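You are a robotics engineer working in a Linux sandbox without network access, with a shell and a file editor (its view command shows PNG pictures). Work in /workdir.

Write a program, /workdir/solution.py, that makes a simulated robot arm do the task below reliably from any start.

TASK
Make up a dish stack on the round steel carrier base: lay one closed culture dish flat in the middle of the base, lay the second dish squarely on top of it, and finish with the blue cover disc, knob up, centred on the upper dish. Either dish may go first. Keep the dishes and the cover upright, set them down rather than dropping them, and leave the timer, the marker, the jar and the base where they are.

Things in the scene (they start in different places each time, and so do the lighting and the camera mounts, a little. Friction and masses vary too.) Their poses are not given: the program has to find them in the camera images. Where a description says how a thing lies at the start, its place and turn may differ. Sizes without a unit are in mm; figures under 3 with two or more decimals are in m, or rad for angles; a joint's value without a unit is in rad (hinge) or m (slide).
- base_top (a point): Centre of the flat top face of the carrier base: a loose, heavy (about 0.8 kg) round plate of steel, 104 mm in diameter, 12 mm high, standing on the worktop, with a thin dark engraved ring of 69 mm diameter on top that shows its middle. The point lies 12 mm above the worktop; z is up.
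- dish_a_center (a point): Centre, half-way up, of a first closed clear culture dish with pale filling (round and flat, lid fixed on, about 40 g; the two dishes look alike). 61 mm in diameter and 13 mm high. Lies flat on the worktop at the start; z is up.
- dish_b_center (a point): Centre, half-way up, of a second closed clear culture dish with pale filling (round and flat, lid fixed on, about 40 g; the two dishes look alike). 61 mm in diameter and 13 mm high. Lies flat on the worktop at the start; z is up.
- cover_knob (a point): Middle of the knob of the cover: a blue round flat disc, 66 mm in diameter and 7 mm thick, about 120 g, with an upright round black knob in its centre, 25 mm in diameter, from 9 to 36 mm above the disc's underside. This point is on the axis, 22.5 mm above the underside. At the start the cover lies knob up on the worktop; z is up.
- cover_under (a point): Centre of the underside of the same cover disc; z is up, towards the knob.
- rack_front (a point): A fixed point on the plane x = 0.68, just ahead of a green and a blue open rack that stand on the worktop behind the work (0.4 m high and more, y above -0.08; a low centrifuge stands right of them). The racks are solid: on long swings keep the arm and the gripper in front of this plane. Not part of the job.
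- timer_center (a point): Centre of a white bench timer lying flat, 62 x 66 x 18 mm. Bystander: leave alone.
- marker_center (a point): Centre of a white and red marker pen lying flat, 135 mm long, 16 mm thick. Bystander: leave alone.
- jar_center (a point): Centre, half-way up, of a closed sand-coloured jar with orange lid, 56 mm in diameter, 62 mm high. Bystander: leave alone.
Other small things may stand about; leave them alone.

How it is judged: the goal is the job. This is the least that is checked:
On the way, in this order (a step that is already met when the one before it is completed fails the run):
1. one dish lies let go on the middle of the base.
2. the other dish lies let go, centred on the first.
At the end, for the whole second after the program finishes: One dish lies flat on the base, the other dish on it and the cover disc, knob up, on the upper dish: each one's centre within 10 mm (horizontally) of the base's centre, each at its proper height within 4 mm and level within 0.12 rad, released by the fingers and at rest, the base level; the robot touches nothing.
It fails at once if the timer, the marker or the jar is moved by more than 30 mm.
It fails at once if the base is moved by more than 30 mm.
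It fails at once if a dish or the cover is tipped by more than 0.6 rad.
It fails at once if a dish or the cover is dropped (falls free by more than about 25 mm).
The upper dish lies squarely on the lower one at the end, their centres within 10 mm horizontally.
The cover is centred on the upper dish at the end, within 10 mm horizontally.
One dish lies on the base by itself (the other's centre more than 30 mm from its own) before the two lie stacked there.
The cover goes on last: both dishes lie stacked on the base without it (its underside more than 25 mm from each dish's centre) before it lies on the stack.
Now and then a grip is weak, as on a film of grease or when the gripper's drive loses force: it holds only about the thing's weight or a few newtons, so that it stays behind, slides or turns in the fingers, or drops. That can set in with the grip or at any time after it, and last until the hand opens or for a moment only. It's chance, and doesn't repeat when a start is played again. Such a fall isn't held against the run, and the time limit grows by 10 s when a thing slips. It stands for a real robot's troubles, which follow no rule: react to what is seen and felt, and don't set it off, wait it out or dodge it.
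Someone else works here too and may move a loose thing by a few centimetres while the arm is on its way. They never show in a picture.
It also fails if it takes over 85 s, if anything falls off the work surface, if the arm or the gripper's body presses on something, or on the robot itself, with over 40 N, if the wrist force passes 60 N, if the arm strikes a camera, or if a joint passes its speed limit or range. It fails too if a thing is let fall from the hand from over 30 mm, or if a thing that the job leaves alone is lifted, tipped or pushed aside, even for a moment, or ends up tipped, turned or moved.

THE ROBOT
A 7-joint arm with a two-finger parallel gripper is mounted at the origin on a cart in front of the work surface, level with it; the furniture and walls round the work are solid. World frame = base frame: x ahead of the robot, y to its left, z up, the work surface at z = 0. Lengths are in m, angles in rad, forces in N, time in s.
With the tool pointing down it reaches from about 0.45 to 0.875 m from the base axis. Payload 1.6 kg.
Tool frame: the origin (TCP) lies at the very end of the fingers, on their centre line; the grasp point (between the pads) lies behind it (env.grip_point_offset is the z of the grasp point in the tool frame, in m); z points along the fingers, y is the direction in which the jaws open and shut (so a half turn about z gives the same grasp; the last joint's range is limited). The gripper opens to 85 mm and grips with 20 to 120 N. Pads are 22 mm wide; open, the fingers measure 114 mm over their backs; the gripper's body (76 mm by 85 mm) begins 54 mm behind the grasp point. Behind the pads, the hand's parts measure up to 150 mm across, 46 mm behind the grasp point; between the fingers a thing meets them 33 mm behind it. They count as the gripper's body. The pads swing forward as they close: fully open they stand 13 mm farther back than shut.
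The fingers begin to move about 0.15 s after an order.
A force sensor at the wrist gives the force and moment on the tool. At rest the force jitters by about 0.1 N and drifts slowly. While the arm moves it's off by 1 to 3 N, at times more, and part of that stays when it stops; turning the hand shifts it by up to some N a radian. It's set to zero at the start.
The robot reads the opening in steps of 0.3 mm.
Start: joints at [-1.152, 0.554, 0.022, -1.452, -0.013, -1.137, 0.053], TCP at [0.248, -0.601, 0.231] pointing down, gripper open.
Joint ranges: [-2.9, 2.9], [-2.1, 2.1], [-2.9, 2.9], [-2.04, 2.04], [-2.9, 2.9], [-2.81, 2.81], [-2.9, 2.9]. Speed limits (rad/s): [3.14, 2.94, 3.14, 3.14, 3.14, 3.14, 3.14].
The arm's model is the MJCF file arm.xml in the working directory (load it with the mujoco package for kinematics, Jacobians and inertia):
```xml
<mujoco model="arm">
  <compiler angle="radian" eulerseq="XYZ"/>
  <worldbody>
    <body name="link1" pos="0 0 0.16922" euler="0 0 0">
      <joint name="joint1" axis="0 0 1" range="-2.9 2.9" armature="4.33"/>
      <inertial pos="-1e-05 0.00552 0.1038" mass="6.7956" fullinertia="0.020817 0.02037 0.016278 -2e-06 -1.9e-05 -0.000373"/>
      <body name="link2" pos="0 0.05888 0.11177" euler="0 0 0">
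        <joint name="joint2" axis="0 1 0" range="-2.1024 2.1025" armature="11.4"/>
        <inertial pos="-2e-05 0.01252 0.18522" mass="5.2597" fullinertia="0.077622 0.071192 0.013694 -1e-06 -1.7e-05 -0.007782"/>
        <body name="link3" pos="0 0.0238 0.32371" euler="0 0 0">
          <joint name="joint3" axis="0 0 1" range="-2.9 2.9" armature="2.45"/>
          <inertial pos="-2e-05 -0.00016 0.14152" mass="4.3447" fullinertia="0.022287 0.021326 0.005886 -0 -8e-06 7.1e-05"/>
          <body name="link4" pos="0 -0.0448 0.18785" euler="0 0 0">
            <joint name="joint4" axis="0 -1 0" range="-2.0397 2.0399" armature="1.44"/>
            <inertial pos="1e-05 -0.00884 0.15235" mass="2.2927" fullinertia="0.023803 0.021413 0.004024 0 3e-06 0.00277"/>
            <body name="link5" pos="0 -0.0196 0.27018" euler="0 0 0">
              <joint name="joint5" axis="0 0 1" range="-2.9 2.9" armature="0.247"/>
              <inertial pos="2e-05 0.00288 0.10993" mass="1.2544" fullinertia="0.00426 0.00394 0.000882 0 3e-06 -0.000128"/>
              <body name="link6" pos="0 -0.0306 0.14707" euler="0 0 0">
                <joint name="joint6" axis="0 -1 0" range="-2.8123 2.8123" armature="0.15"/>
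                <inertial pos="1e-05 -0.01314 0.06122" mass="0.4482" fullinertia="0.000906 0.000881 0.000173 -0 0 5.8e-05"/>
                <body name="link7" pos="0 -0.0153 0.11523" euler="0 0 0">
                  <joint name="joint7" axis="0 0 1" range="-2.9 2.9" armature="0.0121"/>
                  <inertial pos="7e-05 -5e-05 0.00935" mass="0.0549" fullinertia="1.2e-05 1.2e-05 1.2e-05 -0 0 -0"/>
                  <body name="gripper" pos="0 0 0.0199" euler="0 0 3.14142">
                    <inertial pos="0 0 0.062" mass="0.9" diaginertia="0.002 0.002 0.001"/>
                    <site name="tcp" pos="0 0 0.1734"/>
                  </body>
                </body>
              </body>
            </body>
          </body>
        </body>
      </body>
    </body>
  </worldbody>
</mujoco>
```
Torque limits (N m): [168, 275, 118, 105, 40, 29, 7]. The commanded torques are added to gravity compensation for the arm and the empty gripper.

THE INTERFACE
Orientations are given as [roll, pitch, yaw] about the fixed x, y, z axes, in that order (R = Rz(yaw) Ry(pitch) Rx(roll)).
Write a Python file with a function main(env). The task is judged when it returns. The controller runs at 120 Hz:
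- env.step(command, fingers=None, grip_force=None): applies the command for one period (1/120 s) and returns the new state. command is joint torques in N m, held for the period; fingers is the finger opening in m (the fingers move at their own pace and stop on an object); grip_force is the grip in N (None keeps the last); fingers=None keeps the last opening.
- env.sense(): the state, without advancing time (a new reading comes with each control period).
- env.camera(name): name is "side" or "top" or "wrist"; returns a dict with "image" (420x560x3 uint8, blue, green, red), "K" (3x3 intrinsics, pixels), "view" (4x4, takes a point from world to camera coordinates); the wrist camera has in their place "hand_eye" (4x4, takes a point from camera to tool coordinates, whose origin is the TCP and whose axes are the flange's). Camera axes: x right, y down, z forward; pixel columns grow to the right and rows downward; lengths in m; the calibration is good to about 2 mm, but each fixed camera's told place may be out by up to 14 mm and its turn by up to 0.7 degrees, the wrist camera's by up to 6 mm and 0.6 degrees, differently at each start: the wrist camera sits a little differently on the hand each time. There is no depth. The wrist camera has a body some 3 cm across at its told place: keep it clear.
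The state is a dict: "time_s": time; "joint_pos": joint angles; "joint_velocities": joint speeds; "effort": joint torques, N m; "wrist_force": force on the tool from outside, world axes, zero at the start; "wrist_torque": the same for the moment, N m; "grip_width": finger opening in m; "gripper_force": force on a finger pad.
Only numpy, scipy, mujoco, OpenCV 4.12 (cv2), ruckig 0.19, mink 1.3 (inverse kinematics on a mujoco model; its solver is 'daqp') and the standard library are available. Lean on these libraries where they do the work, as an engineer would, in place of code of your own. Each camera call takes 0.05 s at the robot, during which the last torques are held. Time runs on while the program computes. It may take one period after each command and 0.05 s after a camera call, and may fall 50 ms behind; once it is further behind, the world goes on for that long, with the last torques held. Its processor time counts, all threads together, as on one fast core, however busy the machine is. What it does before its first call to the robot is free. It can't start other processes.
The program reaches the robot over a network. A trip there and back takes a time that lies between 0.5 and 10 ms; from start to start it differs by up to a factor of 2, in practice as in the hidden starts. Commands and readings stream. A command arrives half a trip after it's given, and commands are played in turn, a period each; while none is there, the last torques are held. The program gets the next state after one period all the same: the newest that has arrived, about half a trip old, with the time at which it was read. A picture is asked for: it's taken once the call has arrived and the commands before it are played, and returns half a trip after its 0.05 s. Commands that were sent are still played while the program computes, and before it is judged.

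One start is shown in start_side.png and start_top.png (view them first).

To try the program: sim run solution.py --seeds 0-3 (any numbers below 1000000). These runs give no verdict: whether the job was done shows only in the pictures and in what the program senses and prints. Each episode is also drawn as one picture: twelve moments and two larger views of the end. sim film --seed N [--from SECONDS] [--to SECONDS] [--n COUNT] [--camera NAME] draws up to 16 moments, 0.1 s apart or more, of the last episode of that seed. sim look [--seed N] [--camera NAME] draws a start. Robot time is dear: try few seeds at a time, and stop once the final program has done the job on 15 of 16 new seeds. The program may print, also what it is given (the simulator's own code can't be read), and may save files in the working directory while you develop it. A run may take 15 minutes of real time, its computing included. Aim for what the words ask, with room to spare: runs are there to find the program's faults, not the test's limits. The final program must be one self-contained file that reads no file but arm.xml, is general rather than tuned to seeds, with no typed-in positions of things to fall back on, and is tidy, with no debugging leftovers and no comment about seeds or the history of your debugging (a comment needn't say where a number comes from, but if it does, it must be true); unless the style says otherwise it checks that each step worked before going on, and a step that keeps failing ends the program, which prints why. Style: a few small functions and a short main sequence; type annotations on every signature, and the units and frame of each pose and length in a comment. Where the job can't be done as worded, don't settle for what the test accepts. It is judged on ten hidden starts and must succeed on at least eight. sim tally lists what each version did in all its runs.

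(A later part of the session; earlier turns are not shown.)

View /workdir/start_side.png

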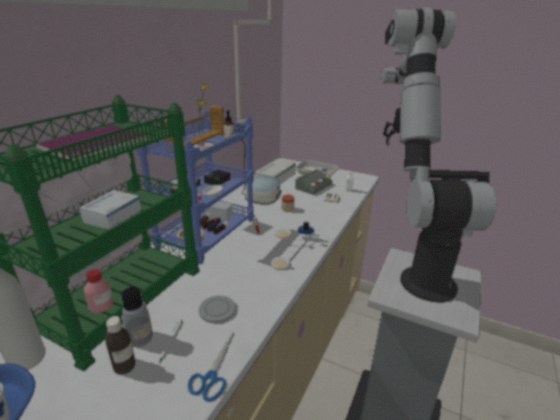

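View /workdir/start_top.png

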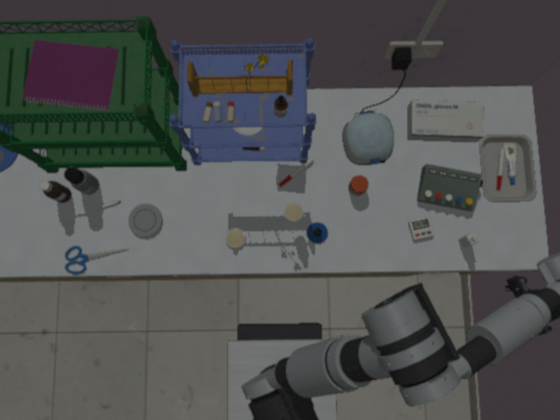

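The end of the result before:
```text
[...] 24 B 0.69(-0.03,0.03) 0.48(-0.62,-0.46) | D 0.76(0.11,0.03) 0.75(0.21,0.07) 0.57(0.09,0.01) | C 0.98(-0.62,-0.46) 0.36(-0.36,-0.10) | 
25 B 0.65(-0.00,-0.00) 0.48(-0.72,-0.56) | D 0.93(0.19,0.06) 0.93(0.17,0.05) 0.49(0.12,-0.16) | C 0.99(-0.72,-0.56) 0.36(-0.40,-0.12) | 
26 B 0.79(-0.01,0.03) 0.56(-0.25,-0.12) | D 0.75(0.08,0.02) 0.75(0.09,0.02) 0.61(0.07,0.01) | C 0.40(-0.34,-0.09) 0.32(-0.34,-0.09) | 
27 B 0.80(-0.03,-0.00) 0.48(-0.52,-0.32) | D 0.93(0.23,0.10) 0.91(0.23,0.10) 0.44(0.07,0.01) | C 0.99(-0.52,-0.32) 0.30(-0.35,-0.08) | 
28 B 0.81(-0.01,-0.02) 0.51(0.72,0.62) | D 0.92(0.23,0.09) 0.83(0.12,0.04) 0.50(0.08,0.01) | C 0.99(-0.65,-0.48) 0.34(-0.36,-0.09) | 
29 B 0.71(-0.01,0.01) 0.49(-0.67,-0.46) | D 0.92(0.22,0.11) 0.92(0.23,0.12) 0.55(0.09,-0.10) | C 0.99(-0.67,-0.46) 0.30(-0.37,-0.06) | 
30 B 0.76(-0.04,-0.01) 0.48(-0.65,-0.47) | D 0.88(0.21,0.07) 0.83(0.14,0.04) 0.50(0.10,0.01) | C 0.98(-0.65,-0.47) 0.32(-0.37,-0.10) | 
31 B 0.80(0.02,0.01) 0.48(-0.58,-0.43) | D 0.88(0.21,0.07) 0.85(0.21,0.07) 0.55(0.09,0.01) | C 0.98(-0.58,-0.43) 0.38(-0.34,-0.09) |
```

```bash
cd /workdir; mkdir -p data; cat > explore.py <<'E'
import numpy as np, cv2, mujoco, mink, pickle, ruckig
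from scipy.spatial.transform import Rotation as Rot
DT=1/120
def rot(yaw,lean): return Rot.from_euler('xyz',[np.pi,lean,yaw]).as_matrix()
class Arm:
    def __init__(s,env):
        s.env=env; s.m=mujoco.MjModel.from_xml_path('arm.xml'); s.m.opt.gravity[:]=0
        s.c=mink.Configuration(s.m); s.d=mujoco.MjData(s.m)
        s.t=mink.FrameTask('tcp','site',1,.5); s.p=mink.PostureTask(s.m,[0,0,.05,0,0,0,0]); s.p.set_target(np.zeros(7))
        s.lim=[mink.ConfigurationLimit(s.m,min_distance_from_limits=.02)]
        s.s=env.sense(); s.c.update(s.s['joint_pos']); T=s.fk(); s.pose=np.r_[T[:3,3],np.arctan2(T[1,0],T[0,0]),0]
        s.v=np.zeros(7); s.I=np.zeros(7); s.log=[]; s.fing=None; s.gf=None
    def fk(s):
        s.d.qpos[:]=s.s['joint_pos']; mujoco.mj_kinematics(s.m,s.d); T=np.eye(4); T[:3,:3]=s.d.site_xmat[0].reshape(3,3); T[:3,3]=s.d.site_xpos[0]; return T
    def step(s):
        T=np.eye(4); T[:3,:3]=rot(*s.pose[3:]); T[:3,3]=s.pose[:3]; s.t.set_target(mink.SE3.from_matrix(T))
        q=s.c.q.copy(); v=mink.solve_ik(s.c,[s.t,s.p],DT,'daqp',damping=1e-5,limits=s.lim); s.c.integrate_inplace(v,DT)
        a=np.clip((v-s.v)/DT,-10,10); e=q-s.s['joint_pos']; ed=s.v-s.s['joint_velocities']; s.v=v
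        s.I+=e*DT
        s.d.qpos[:]=s.s['joint_pos']; s.d.qvel[:]=v; s.d.qacc[:]=a+300*e+28*ed+1200*s.I
        mujoco.mj_inverse(s.m,s.d); tau=s.d.qfrc_inverse.copy()
        s.s=s.env.step(tau,s.fing,s.gf); s.log.append(dict(s.s,tau=tau,qr=s.c.q.copy(),vr=v,pose=s.pose.copy(),tcp=s.fk()[:3,3]))
    def wait(s,t):
        for i in range(int(t/DT)): s.step()
    def move(s,goal,v=.35,stop=None):
        o=ruckig.Ruckig(5); i=ruckig.InputParameter(5); tr=ruckig.Trajectory(5)
        i.current_position=s.pose.tolist(); i.target_position=list(goal); i.max_velocity=[v,v,v,1.6,.6]; i.max_acceleration=[1,1,1,4,2]; i.max_jerk=[6,6,6,25,12]
        i.synchronization=ruckig.Synchronization.Phase; o.calculate(i,tr)
        for t in np.arange(DT,tr.duration+DT,DT):
            s.pose=np.array(tr.at_time(min(t,tr.duration))[0]); s.step()
            if stop and stop(): return True
def main(env):
    A=Arm(env); shots=[]
    def shot(n,cam='wrist'):
        A.wait(.3); c=env.camera(cam); A.s=env.sense(); shots.append((n,c,A.fk(),A.s['grip_width'])); print(n,A.s['time_s'],((A.fk()[:3,3]-A.pose[:3])*1e3).round(1))
    shot('top','top'); shot('start')
    c=shots[0][1]
    def g(u,v):
        W=np.linalg.inv(c['view']); d=W[:3,:3]@np.linalg.solve(c['K'],[u,v,1]); return (W[:3,3]+d*(.012-W[2,3])/d[2])[:2]
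    base,d1,cov=g(228.5,220.5),g(259,227),g(263,243)
    base=g(60+1216.5/2-440,120+201/2); d1=g(60+1402/2-440,120+214/2); cov=g(60+1311/2-440,120+163/2); d2=g(60+1038/2-440,120+202/2)
    print(base,d1,d2,cov)
    try:
        A.move([.5,-.35,.2,-.6,0])
        for yaw in (0,1.4,-1.4):
            A.move([*base,.14,yaw,0]); shot('base')
        for p in (base,cov,d2,d1):
            A.move([p[0]+.02,p[1],.11,0,.2]); shot('hi')
            A.move([p[0]+.01,p[1],.05,0,.2]); shot('lo')
            A.move([p[0]+.02,p[1],.11,0,.2])
        free=(base+d1)/2
        for w in (.085,.061,.025):
            A.fing=w; A.move([.51,free[1],.04,0,0]); A.move([.51,free[1],.01,0,0]); A.wait(.4); f0=A.s['wrist_force'].copy()
            A.move([.51,free[1],-.02,0,0],.012,lambda:A.s['wrist_force'][2]-f0[2]>4)
            print('touch',A.s['grip_width'],A.fk()[:3,3],A.pose)
            A.move([.51,free[1],.03,0,0])
    finally:
        pickle.dump((shots,A.log),open('data/explore.pkl','wb'))
E
sim run explore.py --seeds 2
```

```text
seed 2: ran (35.48 s, 0.2 s of it while the program computed)
  peaks (forces smoothed over 0.04 s; joint_speed as a share of its limit): {'wrist_N': 10.28, 'joint_speed': 0.59}; upsets: ['dish_a was moved 19 mm at 2.7 s']
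  printed:
    top 0.3667 [-1.   0.   0.3]
    start 0.7333 [-1.   0.   0.1]
    [0.52643156 0.15699474] [ 0.49684364 -0.13145826] [0.53371211 0.43634925] [0.58196176 0.00757663]
    base 4.3083 [ 0.4  0.1 -0.1]
    base 6.1167 [0.1 0.  0. ]
    base 8.7917 [ 0.1 -0.2  0. ]
    hi 10.5917 [-0.1 -0.2  0.1]
    lo 11.6417 [ 0.1 -0.6  0. ]
    hi 13.65 [-0.1  0.2  0. ]
    lo 14.7 [ 0.  -0.6 -0. ]
    hi 17.5 [-0.2  0.   0.1]
    lo 18.5583 [ 0.1 -0.2 -0. ]
    hi 21.7583 [ 1.2 -0.  -0.3]
    lo 22.8167 [ 0.1  0.2 -0. ]
    touch 0.084888 [ 0.51002191  0.0127282  -0.01293357] [ 5.10000000e-001  1.27682381e-002 -1.29633437e-002 -7.29996535e-223
     -4.15597951e-033]
    touch 0.060912 [ 0.51003879  0.01241261 -0.0052773 ] [ 5.10000000e-001  1.27682381e-002 -5.36334369e-003  4.18468266e-271
     -1.49159110e-080]
    touch 0.024948 [ 5.10024843e-01  1.27106382e-02 -4.68546865e-05] [ 5.10000000e-001  1.27682381e-002 -6.33436854e-005 -9.14500688e-319
      3.25965653e-128]
seed 2 drawn, picture: /workdir/pics/film_2_2.png
1 run
```

```bash
cd /workdir; python -c "
import pickle,cv2,numpy as np
S,L=pickle.load(open('data/explore.pkl','rb'))
I=[s[1]['image'] for s in S[1:]]
cv2.imwrite('m.png',np.vstack([np.hstack(I[i:i+3]) for i in (0,3,6,9)]))
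np.set_printoptions(precision=3,suppress=True,linewidth=200)
G=lambda k:np.array([l[k] for l in L])
t=G('time_s');e=G('tcp')-G('pose')[:,:3];F=G('wrist_force')
for i in range(0,len(t),40): print(t[i],(e[i]*1e3).round(1),F[i].round(1),(G('qr')[i]-L[i]['joint_pos'])*1e3,L[i]['tau'].round(2))
import mujoco
m=mujoco.MjModel.from_xml_path('arm.xml');m.opt.gravity[:]=0;d=mujoco.MjData(m)
from scipy.signal import savgol_filter as sg
q,v,tau=G('joint_pos'),G('joint_velocities'),G('tau');a=sg(v,11,2,deriv=1,delta=1/120,axis=0);R=[]
for i in range(len(t)):
  d.qpos[:]=q[i];d.qvel[:]=v[i];d.qacc[:]=a[i];mujoco.mj_inverse(m,d);R.append(tau[i]-d.qfrc_inverse)
R=np.array(R)
for j in range(7):
  k=abs(v[:,j])>.01
  if k.sum()>20: print(j,np.linalg.lstsq(np.c_[np.sign(v[k,j]),v[k,j],np.ones(k.sum())],R[k,j])[0])
"
```

View /workdir/m.png

```text
0.0083 [-0. -0.  0.] [ 0.  0. -0.] [ 14.342   2.983 -22.285   3.394  12.737   1.603 -10.028] [ 53.84 129.6  -18.61  16.51   3.     2.69  -0.13]
0.4083 [-1.   0.   0.3] [-0.1 -0.3 -0.2] [-1.373  0.266  1.703  0.324  2.824  0.69  -8.585] [-1.12  4.43 -0.49  0.45  0.64  0.11 -0.08]
0.8083 [-1.2 -0.3  0.1] [ 0.2 -0.3  0.7] [-0.52  -0.354  1.704 -0.441  2.155  1.079 -8.692] [ 6.7  -5.34  2.5  -1.8   0.93  0.21 -0.13]
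1.1417 [-0.8 -0.2  0.2] [-1.5 -2.4  2.4] [ 1.903 -0.682  0.091 -1.833 -1.594  3.414 -0.971] [15.55 -2.93  3.17 -2.05  0.85  0.43 -0.12]
1.475 [0.1 0.3 0.2] [ 1.7  0.5 -3.3] [ 0.332  0.667 -0.132  0.468 -1.619 -0.292  3.259] [ 5.28 11.91  1.82  0.06  0.48  0.36 -0.1 ]
1.8083 [-0.3  1.4 -1. ] [ 1.6  1.7 -1.4] [-0.777  0.594 -0.225  3.616 -1.647 -2.76   4.855] [-8.87 -1.94 -0.66  0.98 -0.01  0.24 -0.07]
2.1417 [ 1.5 -0.8  0.3] [-0.  -0.9  0.3] [ 0.522 -1.832 -0.113 -4.257 -1.587  1.07   5.851] [ 13.33 -17.71   2.07  -5.82   0.26   0.43  -0.03]
2.475 [0.1 0.3 0.2] [-1.5 -0.4 -0.4] [ 0.231 -0.244 -0.135 -1.212 -1.606  2.222 30.815] [ 7.47 -1.5   1.03 -1.32 -0.07  0.43  0.16]
2.8083 [-0.   0.3 -0.1] [-2.   0.1 -2.8] [ 0.299  0.1   -0.133  0.163 -1.608 -0.141  9.834] [ 6.61 -0.16  0.72 -1.1  -0.26  0.41  0.16]
3.1417 [0.  0.3 0.7] [-0.1 -1.   0.9] [ 0.171  1.771 -0.131  0.506 -1.607 -0.509 -0.008] [ 5.91 11.73  0.73 -0.85 -0.43  0.39  0.15]
3.475 [-1.7  0.2 -1.1] [-1.9  1.2 -0.8] [-0.184  0.522 -0.149  4.195 -1.613 -2.552 -0.929] [ 1.95  6.88  0.07  2.54 -0.7   0.33  0.14]
3.8083 [ 1.2  1.3 -0.3] [-0.5  2.6  0.7] [-0.666 -0.165 -0.199  0.391 -1.615 -5.859 -4.141] [-3.61 -2.19 -1.18  0.54 -0.96 -0.2   0.11]
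4.1417 [ 1.4  0.5 -0.1] [-0.2  0.6  0.3] [-0.104  0.061 -0.152  0.416  0.577 -5.335 -4.158] [ 3.63  4.81 -0.28  1.82 -0.74 -0.43  0.1 ]
4.5417 [0.3 0.1 0.1] [-0.5  0.7  0.6] [ -0.113   0.063  -0.141  -0.196   0.61   -0.412 -43.591] [ 3.32  4.77 -0.43  1.63 -0.72 -0.4  -0.26]
4.875 [0.1 0.  0. ] [0.7 0.6 0.4] [ -0.125  -0.115  -0.12   -0.207   0.597   0.12  -41.095] [ 2.87  4.36 -0.6   1.49 -0.66 -0.4  -0.37]
5.2083 [0.1 0.  0. ] [-0.7  0.1 -1.9] [-0.124 -0.118 -0.121 -0.213  0.599  0.14  -3.745] [ 2.8   3.85 -0.73  1.29 -0.6  -0.4  -0.34]
5.5417 [0.1 0.  0. ] [-2.3  1.   0.4] [-0.107 -0.111 -0.142 -0.207  0.612  0.138 21.484] [ 2.31  3.1  -1.1   1.16 -0.54 -0.4  -0.14]
5.875 [0.1 0.  0. ] [-1.1  0.9  0.2] [-0.104 -0.11  -0.151 -0.206  0.619  0.138 28.126] [ 2.11  2.67 -1.22  0.99 -0.47 -0.4  -0.03]
6.275 [0.1 0.  0. ] [-1.  -0.1 -0.1] [-0.099 -0.108 -0.155 -0.201  0.623  0.135 36.133] [ 1.95  2.11 -1.47  0.88 -0.39 -0.4   0.22]
6.6083 [0.1 0.  0. ] [-1.1 -0.1 -1.6] [-0.082 -0.105 -0.182 -0.196  0.64   0.135 33.545] [ 1.71  1.51 -1.63  0.74 -0.32 -0.4   0.37]
6.9417 [0.1 0.  0. ] [0.5 1.5 1. ] [-0.082 -0.105 -0.18  -0.198  0.642  0.137  7.815] [ 1.51  0.84 -1.95  0.52 -0.26 -0.41  0.35]
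7.275 [0.1 0.  0. ] [ 0.2 -1.1  1.8] [-0.082 -0.105 -0.181 -0.197  0.639  0.138 -1.265] [ 1.3   0.45 -2.14  0.37 -0.19 -0.41  0.35]
7.6083 [0.1 0.  0. ] [ 0.8 -0.4  2. ] [-0.081 -0.103 -0.183 -0.195  0.642  0.133 -0.427] [ 1.08 -0.33 -2.36  0.21 -0.13 -0.41  0.35]
7.9417 [ 0.1 -0.2  0. ] [-1.2 -0.3 -0.2] [-0.084 -0.104  0.275 -0.201  0.639  0.138 -0.66 ] [ 1.   -0.8  -1.97  0.07 -0.05 -0.41  0.32]
8.275 [ 0.1 -0.2  0. ] [-0.6 -0.5 -0.1] [ -0.1    -0.11    0.302  -0.206   0.626   0.137 -23.487] [ 0.86 -1.31 -1.61 -0.07  0.01 -0.4   0.11]
8.6083 [ 0.1 -0.2  0. ] [ 0.  -0.5 -0.2] [ -0.104  -0.11    0.308  -0.204   0.622   0.135 -27.387] [ 0.7  -1.72 -1.25 -0.21  0.08 -0.4   0.02]
9.0 [-0.4 -0.6  0.6] [-1.2 -0.1  0.4] [ -2.239   1.101   0.309   0.928   6.738   1.317 -40.103] [-7.14  9.59 -1.47  1.32  1.16 -0.19 -0.27]
9.3333 [ 0.4 -0.5 -0.2] [ 1.3 -0.3  0.3] [ -0.477   0.418   0.353   1.509   2.504  -3.323 -36.615] [-2.89  9.39 -0.59  2.73  0.73 -0.6  -0.4 ]
9.6667 [ 0.1  0.3 -0.1] [1.  0.8 0.3] [ 0.203  0.032  0.35   0.094 -2.126 -1.008  0.683] [-1.19  7.   -0.08  2.09  0.22 -0.51 -0.33]
10.0 [-0.5  1.3 -0.1] [-0.8  1.1  1.1] [  2.35   -0.104   0.295  -0.38  -10.671   0.49   23.724] [ 2.73 -2.96  0.39  0.61 -0.7  -0.33 -0.14]
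10.3333 [-0.1 -0.2  0.1] [ 0.   0.7 -0.4] [ 0.135  0.076  0.29  -0.071 -0.406  0.588 26.837] [ 3.61  4.67  0.88  1.6  -0.74 -0.39 -0.04]
10.725 [-0.1 -0.3  1.2] [0.6 1.6 0.4] [ 0.124  0.225  0.297 -2.618  0.259  5.611 26.611] [ 4.84 17.48  1.62 -4.02 -0.6   0.51  0.1 ]
11.0583 [-0.4 -1.6  0.5] [-0.5  0.6  0.1] [-0.208 -0.523  0.28  -1.442  5.564  5.491  8.978] [ 3.57 -7.67  1.68  0.13  0.08  0.22  0.12]
11.3917 [ 0.8 -1.6  0.2] [-0.3  0.5  0.1] [-0.184  0.031  0.284 -0.332  6.862  0.16  -1.093] [ 3.74  4.34  2.33 -1.93  0.86  0.4   0.11]
11.7833 [-0.1 -0.3 -1.9] [-0.3  0.4 -0.2] [-0.397 -1.777  0.28   2.549  0.919 -6.042 -0.896] [  2.2  -23.43   2.09   3.63   0.63  -0.56   0.11]
12.1167 [ 0.1  2.4 -0.7] [ 0.5  0.8 -1. ] [-2.273  0.088  0.293  1.331 -4.635 -5.462  4.299] [-3.76  8.69  1.8  -0.22 -0.02 -0.2   0.14]
12.45 [-0.8  1.8 -0.1] [ 0.1  1.3 -0. ] [-0.662  0.106  0.252  0.301 -6.167 -0.077 -4.187] [-11.73  -0.33   0.72   2.06  -1.    -0.41   0.07]
12.7833 [-0.   0.3  0.4] [1.9 3.2 0.4] [  0.042   1.027   0.276   0.426  -1.685  -0.478 -46.105] [-6.53  8.97  1.73  2.74 -0.84 -0.47 -0.21]
13.1167 [ 0.1 -0.5  0.1] [0.8 0.  0.1] [ 0.547 -0.136  0.337 -0.377  0.08   0.278 -1.46 ] [ 5.6  -2.36  3.86  0.   -0.49 -0.4  -0.12]
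13.45 [-0.1  0.2  0. ] [-0.4  0.8 -0.1] [-0.03   0.067 -0.353  0.011  0.13   0.348  9.108] [-4.04  4.75  1.73  1.67 -0.77 -0.39 -0.09]
13.8417 [-0.7  0.1  2.2] [ 0.3 -0.3  1. ] [ 0.058  0.223 -0.34  -4.949  0.25  11.792  9.001] [-3.92 20.12  1.62 -5.29 -0.63  0.97 -0.05]
14.175 [-0.6 -0.5  0. ] [ 0.5  0.7 -0.6] [ 0.742 -0.574 -0.367 -0.765  1.102  3.232  8.155] [ -1.37 -12.78   1.15   0.78  -0.58   0.11  -0.  ]
14.5083 [ 0.3 -0.5  0.1] [-0.1  0.9 -0.2] [ 0.785  0.058 -0.357 -0.368  1.192 -0.034  8.081] [ 0.34  4.41  1.26 -1.99 -0.37  0.41  0.04]
14.9 [ 0.6 -0.5 -3.1] [-0.2  0.6 -1.3] [  0.684  -2.059  -0.368   4.682   1.024 -12.373   8.231] [  2.12 -22.62   0.66   4.99  -0.36  -0.94   0.08]
15.2333 [ 0.6  0.2 -0.2] [0.2 1.  1.1] [ 0.006  0.245 -0.344  0.539  0.195 -2.764  9.054] [ 1.24 10.31  0.56 -1.07 -0.26 -0.11  0.13]
15.5667 [ 0.4 -1.4  0.3] [-0.4  0.2  0.6] [ 1.667 -0.172 -0.293 -1.064  1.964  0.868  1.28 ] [15.39 -6.84  2.09 -0.47  0.43 -0.39  0.14]
15.9 [-0.2 -1.4  1. ] [1.9 2.4 0.4] [ 0.042  0.535 -0.346 -1.082  5.525  4.41   7.456] [ 5.39  6.28  0.58  1.1   0.8  -0.06  0.19]
16.2333 [ 0.3  0.1 -0.5] [ 1.9 -1.1  0.9] [ 0.092  0.903 -0.342  2.585  0.436 -5.033  1.667] [ 4.85  8.56  0.24  2.66  0.79 -0.51  0.18]
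16.5667 [-0.1  0.3 -0.1] [ 0.3 -2.   0.2] [-0.108  0.141 -0.348  0.396 -0.093 -0.842 -0.765] [ 4.48  9.12 -0.18  2.93  0.78 -0.49  0.18]
16.9 [-0.2  0.6 -0. ] [-0.9  0.5  3.4] [-0.522 -0.307 -0.407 -0.64   0.02   0.464 -4.722] [-4.01 -4.68 -2.07 -0.8   0.57 -0.42  0.13]
17.2333 [-0.2  0.   0.1] [-0.   0.7 -0.5] [ 0.102  0.079 -0.356 -0.034  0.151  0.573 -7.828] [ 4.02  4.92 -1.19  1.69  0.78 -0.39  0.1 ]
17.625 [-0.1 -0.   1. ] [0.2 0.3 0.8] [ 0.124  0.121 -0.353 -2.315  0.362  4.307 -8.093] [ 4.76 14.44 -1.25 -3.86  0.9   0.31  0.05]
17.9583 [-1.  -0.3  0.4] [-0.7  0.3 -1. ] [ -0.038  -0.447  -0.373  -1.584  -0.18    5.769 -14.552] [ 2.99 -4.5  -2.3   0.16  0.71  0.25 -0.03]
18.2917 [0.1 0.3 0.2] [0.1 1.  0.3] [  0.056   0.055  -0.362  -0.447   0.04    0.101 -16.138] [ 3.71  4.55 -2.43 -1.98  0.75  0.4  -0.12]
18.6917 [-0.2 -0.1 -1.9] [0.4 0.5 0.1] [-0.256 -1.444  0.174  2.224 -0.285 -4.467 -2.823] [  1.56 -20.24  -2.79   3.81   0.56  -0.32  -0.11]
19.025 [-0.5  2.4 -0.7] [-0.5  0.9 -1.3] [-1.856 -0.062  1.323  1.286 -6.182 -5.954  4.215] [-3.15  5.83 -1.25 -0.34 -0.26 -0.25 -0.09]
19.3583 [-0.4  1.7  0.5] [ 0.1  1.7 -0.8] [-0.489 -0.498  1.285 -2.471 -6.673  1.144  4.189] [ -8.55 -15.3   -0.87  -4.62  -0.95  -0.33  -0.08]
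19.6917 [-1.4 -1.1  1.1] [-0.7 -0.1 -1.3] [ -0.415  -0.093   1.286  -2.12   -0.737   9.041 -12.857] [-8.93 -7.56  0.8  -2.69 -0.87  0.45 -0.18]
20.025 [-0.1 -0.3  0.1] [-0.7  0.7  1.1] [-0.423  0.092  1.084  0.111 -0.468  0.33  -3.836] [-6.37 -2.2   2.12 -1.35 -0.82  0.41 -0.18]
20.3583 [-0.1  0.1 -0. ] [ 0.2 -0.1 -0.9] [-0.184  0.076  0.019  0.262 -0.198 -0.348 -0.497] [-6.48 -2.03  2.02 -1.17 -0.84  0.4  -0.18]
20.6917 [-0.1  0.1 -0. ] [ 2.3  3.  -2.4] [-0.115  0.097  0.001  0.25  -0.121 -0.318 -0.541] [-6.16 -1.11  2.05 -0.94 -0.84  0.39 -0.19]
21.025 [-1.5 -0.3 -0.1] [0.3 2.6 2. ] [ 0.756  1.854  0.052  4.082  0.338 -2.147  1.078] [ 4.44  7.05  3.63  2.85 -0.56  0.39 -0.16]
21.3583 [ 1.  -0.  -0.5] [-0.2  0.9  0. ] [ 0.161  0.378 -0.466  1.467  0.226 -5.703  9.227] [-2.36  3.6   2.09  1.46 -0.72 -0.11 -0.11]
21.6917 [ 1.6 -0.1 -0.4] [-0.   0.8 -0.1] [ 0.082  0.03  -0.475  0.283  0.211 -5.55   9.203] [-3.89  4.45  1.24  1.68 -0.74 -0.48 -0.06]
22.0917 [-1.1  0.6  1.4] [ 0.9 -0.4  1.1] [ 0.19  -0.172 -0.481 -3.865 -1.216 11.624 11.27 ] [-3.77  7.3   0.85 -1.65 -0.81  0.57 -0.  ]
22.425 [0.1 0.2 0.1] [-0.1  0.3 -0.1] [ 0.055  0.072 -0.485 -0.378  0.257  0.708 13.926] [-3.66  2.68  0.2  -1.48 -0.76  0.36  0.07]
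22.825 [ 0.1  0.2 -0. ] [ 0.2  0.6 -0.2] [ 0.054  0.076 -0.485  0.14   0.253 -0.223  7.757] [-3.89  4.29 -0.44 -1.53 -0.75  0.4   0.09]
23.1583 [ 1.1 -1.4 -1.9] [0.5 0.4 0.8] [  1.582  -0.78   -0.48    3.748   2.994 -12.123   1.267] [ 1.73 -3.29 -0.3   2.06 -0.28 -0.54  0.11]
23.4917 [-0.3 -1.7  0. ] [-0.2  0.3  0. ] [ 1.227 -0.131 -0.475  0.425  5.327 -0.23  -0.926] [ 3.56 -3.25 -0.41  1.6   0.33 -0.38  0.11]
23.825 [-1.7 -1.2  1.9] [ 0.7 -1.7  1.7] [ 0.762 -0.157 -0.426 -4.652  4.557 14.836  5.783] [15.35 -4.67  0.66 -5.37  1.08  1.03  0.17]
24.1583 [-0.2  0.5  0.7] [ 0.   1.6 -1.1] [-0.546  1.781 -0.531  0.704  0.234  0.7    5.269] [-6.09  6.29 -2.62  1.47  0.5   0.1   0.16]
24.4917 [0.4 0.5 0.1] [0.2 0.4 0.4] [ 0.1    0.435 -0.475  0.072 -1.671 -1.409 -9.15 ] [ 3.78  8.92 -1.93 -1.8   0.49  0.44  0.11]
24.825 [-0.2  0.4 -0.4] [-0.5  1.7 -0.9] [ 0.119 -0.572 -0.407  0.094 -1.671 -0.373 -9.145] [  4.33 -10.28  -2.4   -1.16   0.28   0.26   0.06]
25.1583 [ 0.   0.1 -0.1] [0.1 0.6 0.1] [ 0.111 -0.105  0.176 -0.006 -1.666 -0.444 -9.148] [ 4.48  2.81 -1.95 -1.62  0.13  0.39  0.01]
25.4917 [-0.   0.3  0.1] [-0.5  0.3  0.5] [-0.323  0.252  0.174 -0.099 -1.666  0.184 -9.15 ] [ 3.35  7.18 -1.83 -1.81 -0.04  0.45 -0.03]
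25.825 [-0.1  0.3  0. ] [-0.3  0.6  0.2] [-0.316  0.123  0.17   0.114 -1.665  0.021 -9.146] [ 2.65  4.81 -1.76 -1.63 -0.22  0.41 -0.08]
26.1583 [-0.1  0.3 -0. ] [-0.1  0.5 -0.2] [-0.317 -0.007  0.171  0.001 -1.666 -0.058 -9.146] [ 1.84  4.8  -1.67 -1.65 -0.41  0.41 -0.13]
26.4917 [-0.1  0.3 -0. ] [-0.3  0.7  0.1] [-0.321 -0.003  0.174 -0.033 -1.665 -0.065  0.614] [ 1.16  4.43 -1.65 -1.57 -0.59  0.41 -0.11]
26.825 [-0.1  0.3 -0. ] [-0.4  0.3  0.7] [-0.318 -0.007  0.172 -0.021 -1.663 -0.051  1.428] [ 0.34  4.76 -1.47 -1.64 -0.75  0.4  -0.11]
27.1583 [-0.1  0.3 -0. ] [0.2 0.7 0. ] [-0.319 -0.013  0.17  -0.037 -1.664 -0.068  1.429] [-0.45  4.6  -1.44 -1.61 -0.93  0.41 -0.1 ]
27.4917 [ 0.5 -0.  -1. ] [ 0.4  0.6 -1.5] [-0.301 -1.886  0.162  0.19   0.831 -3.855  1.429] [ -0.42 -28.49  -1.64  -0.96  -0.75  -0.36  -0.09]
27.825 [-0.2 -0.1 -0.6] [-1.3 -0.   0. ] [-0.338  0.382  0.189  3.846  0.834 -7.146  1.428] [-2.03 19.77 -1.01  1.04 -0.66 -0.14 -0.09]
28.1583 [-0.2 -0.1 -0.2] [-0.7 -0.  -1. ] [-0.312 -0.32   0.178  0.446  0.829 -0.525  1.429] [-2.17 -6.61 -1.12  1.68 -0.61 -0.45 -0.08]
28.4917 [-0.5 -0.1  1.1] [0.2 1.6 0.5] [-0.332  1.863  0.19  -0.716  0.83   4.637  1.43 ] [-3.33 26.6  -0.54 -0.17 -0.49  0.42 -0.07]
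28.825 [-0.2 -0.1  0.4] [ 0.4  0.7 -0.1] [-0.307 -0.245  0.171 -2.588  0.831  6.198  1.431] [-3.44 -9.34 -0.81 -1.11 -0.42  0.24 -0.06]
29.1583 [ 0.1 -0.1  0.1] [0.2 0.8 0.2] [-0.316  0.145  0.175 -0.108  0.834  0.14   1.43 ] [-4.41  4.94 -0.52 -1.55 -0.33  0.4  -0.06]
29.4917 [ 0.  -0.4 -0. ] [0.4 0.6 0.3] [ 0.268 -0.084  0.177  0.015  0.832  0.018  1.43 ] [-3.5   4.5  -0.22 -1.65 -0.23  0.4  -0.05]
29.825 [ 0.  -0.4  0. ] [-0.3  0.7 -0.4] [ 0.267 -0.01   0.177  0.009  0.833 -0.025  1.429] [-3.    4.64 -0.01 -1.62 -0.13  0.41 -0.04]
30.1583 [ 0.  -0.3  0. ] [-0.6  0.7  0.4] [0.265 0.002 0.17  0.008 0.834 0.008 1.428] [-2.15  4.49  0.34 -1.61 -0.03  0.4  -0.03]
30.4917 [ 0.  -0.3  0. ] [-0.3  0.5  0.2] [ 0.267 -0.001  0.167  0.007  0.833  0.012  1.429] [-1.51  4.38  0.63 -1.63  0.06  0.41 -0.02]
30.825 [ 1.9 -0.2 -1.4] [-0.6 -0.1 -0.3] [  0.286  -2.494   0.164   0.812   0.831 -10.083   1.429] [ -0.35 -25.29   0.57  -0.31   0.16  -0.85  -0.02]
31.1583 [-0.3 -0.4 -0.5] [-0.   0.7 -0. ] [ 0.257  0.07   0.183  2.761  0.828 -4.759  1.43 ] [-0.17  3.65  1.19  1.3   0.24 -0.29 -0.01]
31.4917 [-0.  -0.4  0.2] [-0.   0.6  0.2] [0.259 0.394 0.185 0.093 0.831 0.259 1.427] [ 0.51  9.22  1.61  1.01  0.35 -0.24 -0.  ]
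31.825 [-1.6 -0.5  1.6] [0.7 0.2 0.3] [ 0.263  1.802  0.182 -3.198  0.827 13.711  1.429] [ 1.03 12.86  1.93 -2.23  0.45  0.71  0.01]
32.1583 [ 0.1 -0.4  0.4] [-0.1  1.  -0.2] [ 0.266  0.138  0.174 -1.4    0.831  3.097  1.426] [ 1.98  3.99  2.15 -1.69  0.54  0.39  0.01]
32.4917 [ 0.1 -0.3  0.1] [-0.3  0.8 -0. ] [ 0.267  0.143  0.172 -0.006  0.834 -0.051  1.427] [ 2.51  5.19  2.43 -1.63  0.63  0.4   0.02]
32.825 [ 0.  -0.1 -0. ] [-0.3  1.1  0.1] [ 0.266 -0.064 -0.343  0.023  0.834  0.015  1.429] [ 3.14  4.46  1.95 -1.64  0.72  0.41  0.03]
33.1583 [ 0.  -0.1  0. ] [-0.3  0.5  0.1] [ 0.268  0.013 -0.346  0.001  0.833  0.044  1.428] [ 3.66  4.81  1.63 -1.65  0.8   0.41  0.04]
33.4917 [ 0.  -0.  -0.1] [-0.3 -0.4  2.1] [ 0.173 -0.229 -0.32   0.027  0.86  -0.136  1.426] [ 3.88 -7.28  1.14 -1.35  0.87  0.25  0.04]
33.825 [ 0.3  0.4 -0.9] [-1.   0.9  0.5] [ -0.111  -0.065  -0.332   4.189  -0.761 -10.123   1.431] [ 3.17 14.62  0.92  1.41  0.75 -0.22  0.05]
0 [3.948 2.7   0.039]
1 [ 4.579  2.589 -0.028]
3 [ 1.683  0.779 -0.015]
4 [0.793 0.066 0.   ]
5 [0.404 0.225 0.001]
6 [0.114 0.152 0.   ]
```

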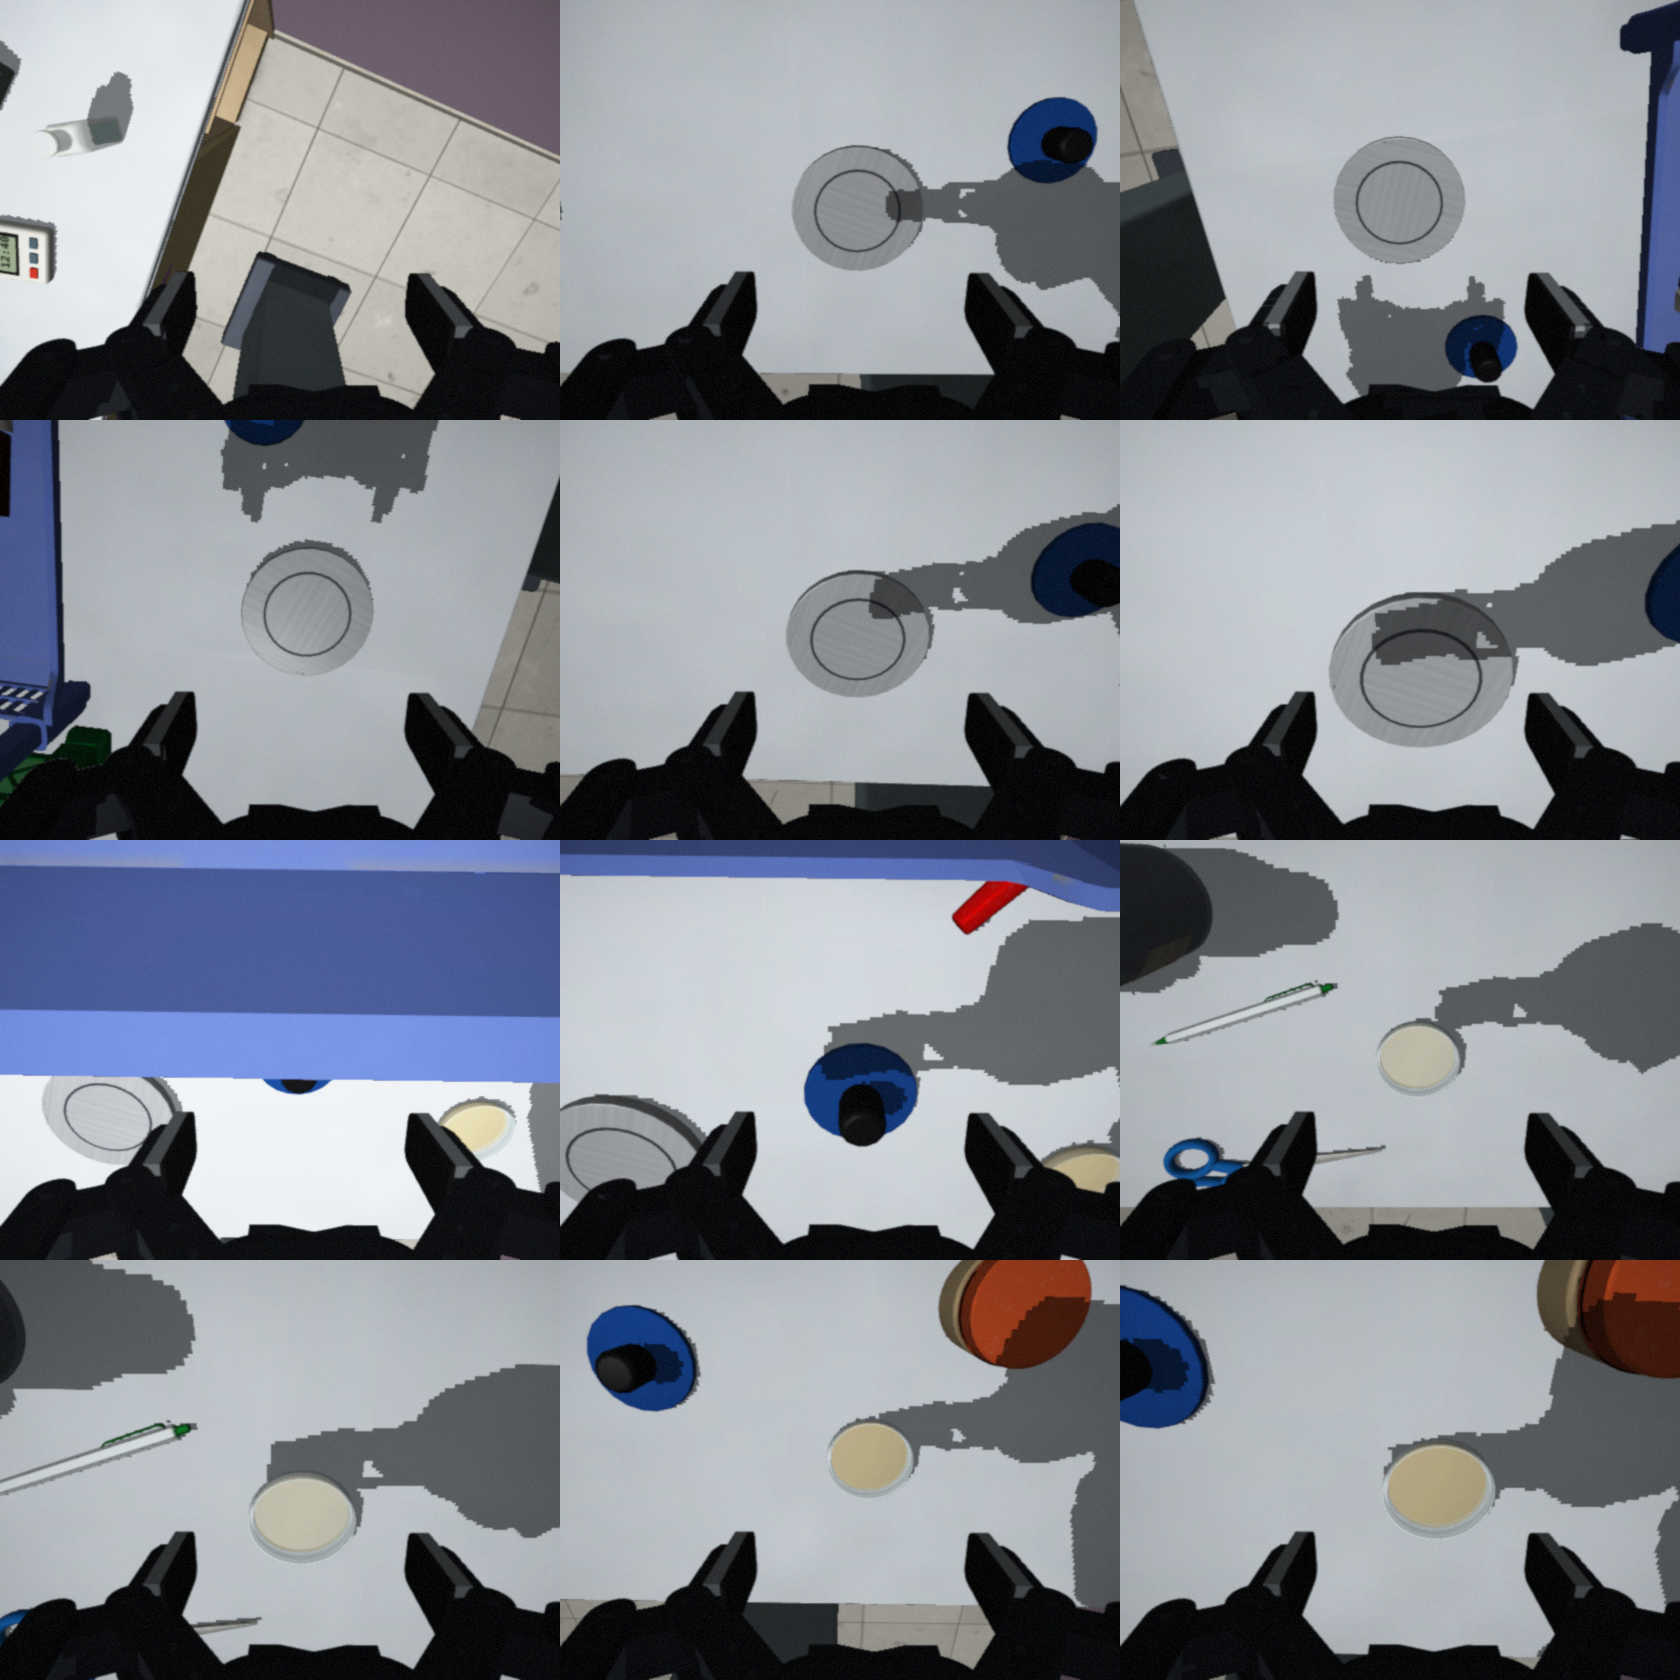

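```bash
cd /workdir; cat > z.py <<'E'
import pickle,cv2,numpy as np
from scipy.optimize import least_squares
from scipy.ndimage import map_coordinates
from scipy.spatial.transform import Rotation as Rot
S,L=pickle.load(open('data/explore.pkl','rb'))
def crop(i,u,v): return cv2.resize(S[i][1]['image'][v-70:v+70,u-70:u+70],None,fx=4,fy=4,interpolation=cv2.INTER_CUBIC)
cv2.imwrite('m.png',np.vstack([np.hstack([crop(9,298,218),crop(10,302,258),crop(12,320,230)]),np.hstack([crop(8,302,250),crop(6,302,258),crop(11,310,198)])]))
def pts(i,u,v,r0,r1,mode):
    im=np.log(cv2.GaussianBlur(S[i][1]['image'].astype(np.float32),(0,0),.8)+8)
    f=im.mean(2) if mode=='r' else (im[...,2]+im[...,1])/2-im[...,0]
    a=np.linspace(0,2*np.pi,90,endpoint=False)[:,None]; r=np.arange(r0,r1,.1)
    P=map_coordinates(f,[v+r*np.sin(a)*.9,u+r*np.cos(a)],order=3)
    k=P.argmin(1) if mode=='r' else (np.gradient(P,axis=1)*mode).argmin(1)
    return np.c_[u+r[k]*np.cos(a[:,0]),v+r[k]*np.sin(a[:,0])*.9]
def onp(i,p,z,d):
    D=np.eye(4);D[:3,:3]=Rot.from_rotvec(d[3:]).as_matrix();D[:3,3]=d[:3]
    T=S[i][2]@S[i][1]['hand_eye']@D; R=np.c_[p,np.ones(len(p))]@np.linalg.inv(S[i][1]['K']).T@T[:3,:3].T
    return T[:2,3]+R[:,:2]*((z-T[2,3])/R[:,2])[:,None]
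B={2:pts(2,297,211,36,50,'r'),3:pts(3,279,202,36,50,'r'),4:pts(4,307,194,36,50,'r'),5:pts(5,297,219,40,52,'r'),6:pts(6,301,258,48,66,'r')}
def f(x): return np.r_[np.concatenate([np.linalg.norm(onp(i,p,.012,x[3:])-x[:2],axis=1)-x[2] for i,p in B.items()])/.0005,x[3:6]/.004,x[6:]/.007]
r=least_squares(f,np.r_[.53,.15,.0345,np.zeros(6)],loss='soft_l1',x_scale=.001);print(r.x.round(4),np.median(abs(r.fun))*.5);d=r.x[3:]
for i,p in B.items():
    q=least_squares(lambda x:(np.linalg.norm(onp(i,p,x[2],d)-x[:2],axis=1)-r.x[2])/.0003,[.5,.15,.012],loss='soft_l1');print(i,q.x.round(4))
for D in ({9:pts(9,298,217,28,50,1),10:pts(10,302,256,36,60,1)},{11:pts(11,309,197,28,50,1),12:pts(12,318,227,36,60,1)}):
    q=least_squares(lambda x:np.concatenate([np.linalg.norm(onp(i,p,x[2],d)-x[:2],axis=1)-x[3] for i,p in D.items()])/.0003,[.5,.15,.012,.027],loss='soft_l1');print(q.x.round(4),np.median(abs(q.fun))*.3)
E
python z.py
```

View /workdir/m.png

```text
[ 0.5154  0.1533  0.0333  0.002  -0.0043 -0.0022  0.0015 -0.0089 -0.0014] 0.08050335817873233
2 [0.5152 0.1533 0.012 ]
3 [0.5155 0.1535 0.0121]
4 [0.5155 0.1533 0.0121]
5 [0.5156 0.1533 0.0121]
6 [0.5153 0.1534 0.0119]
[0.6355 0.4302 0.1764 0.0173] 0.33438434947944895
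[-6.5917 28.8092  0.1774 29.8166] 0.48753566224846173
```

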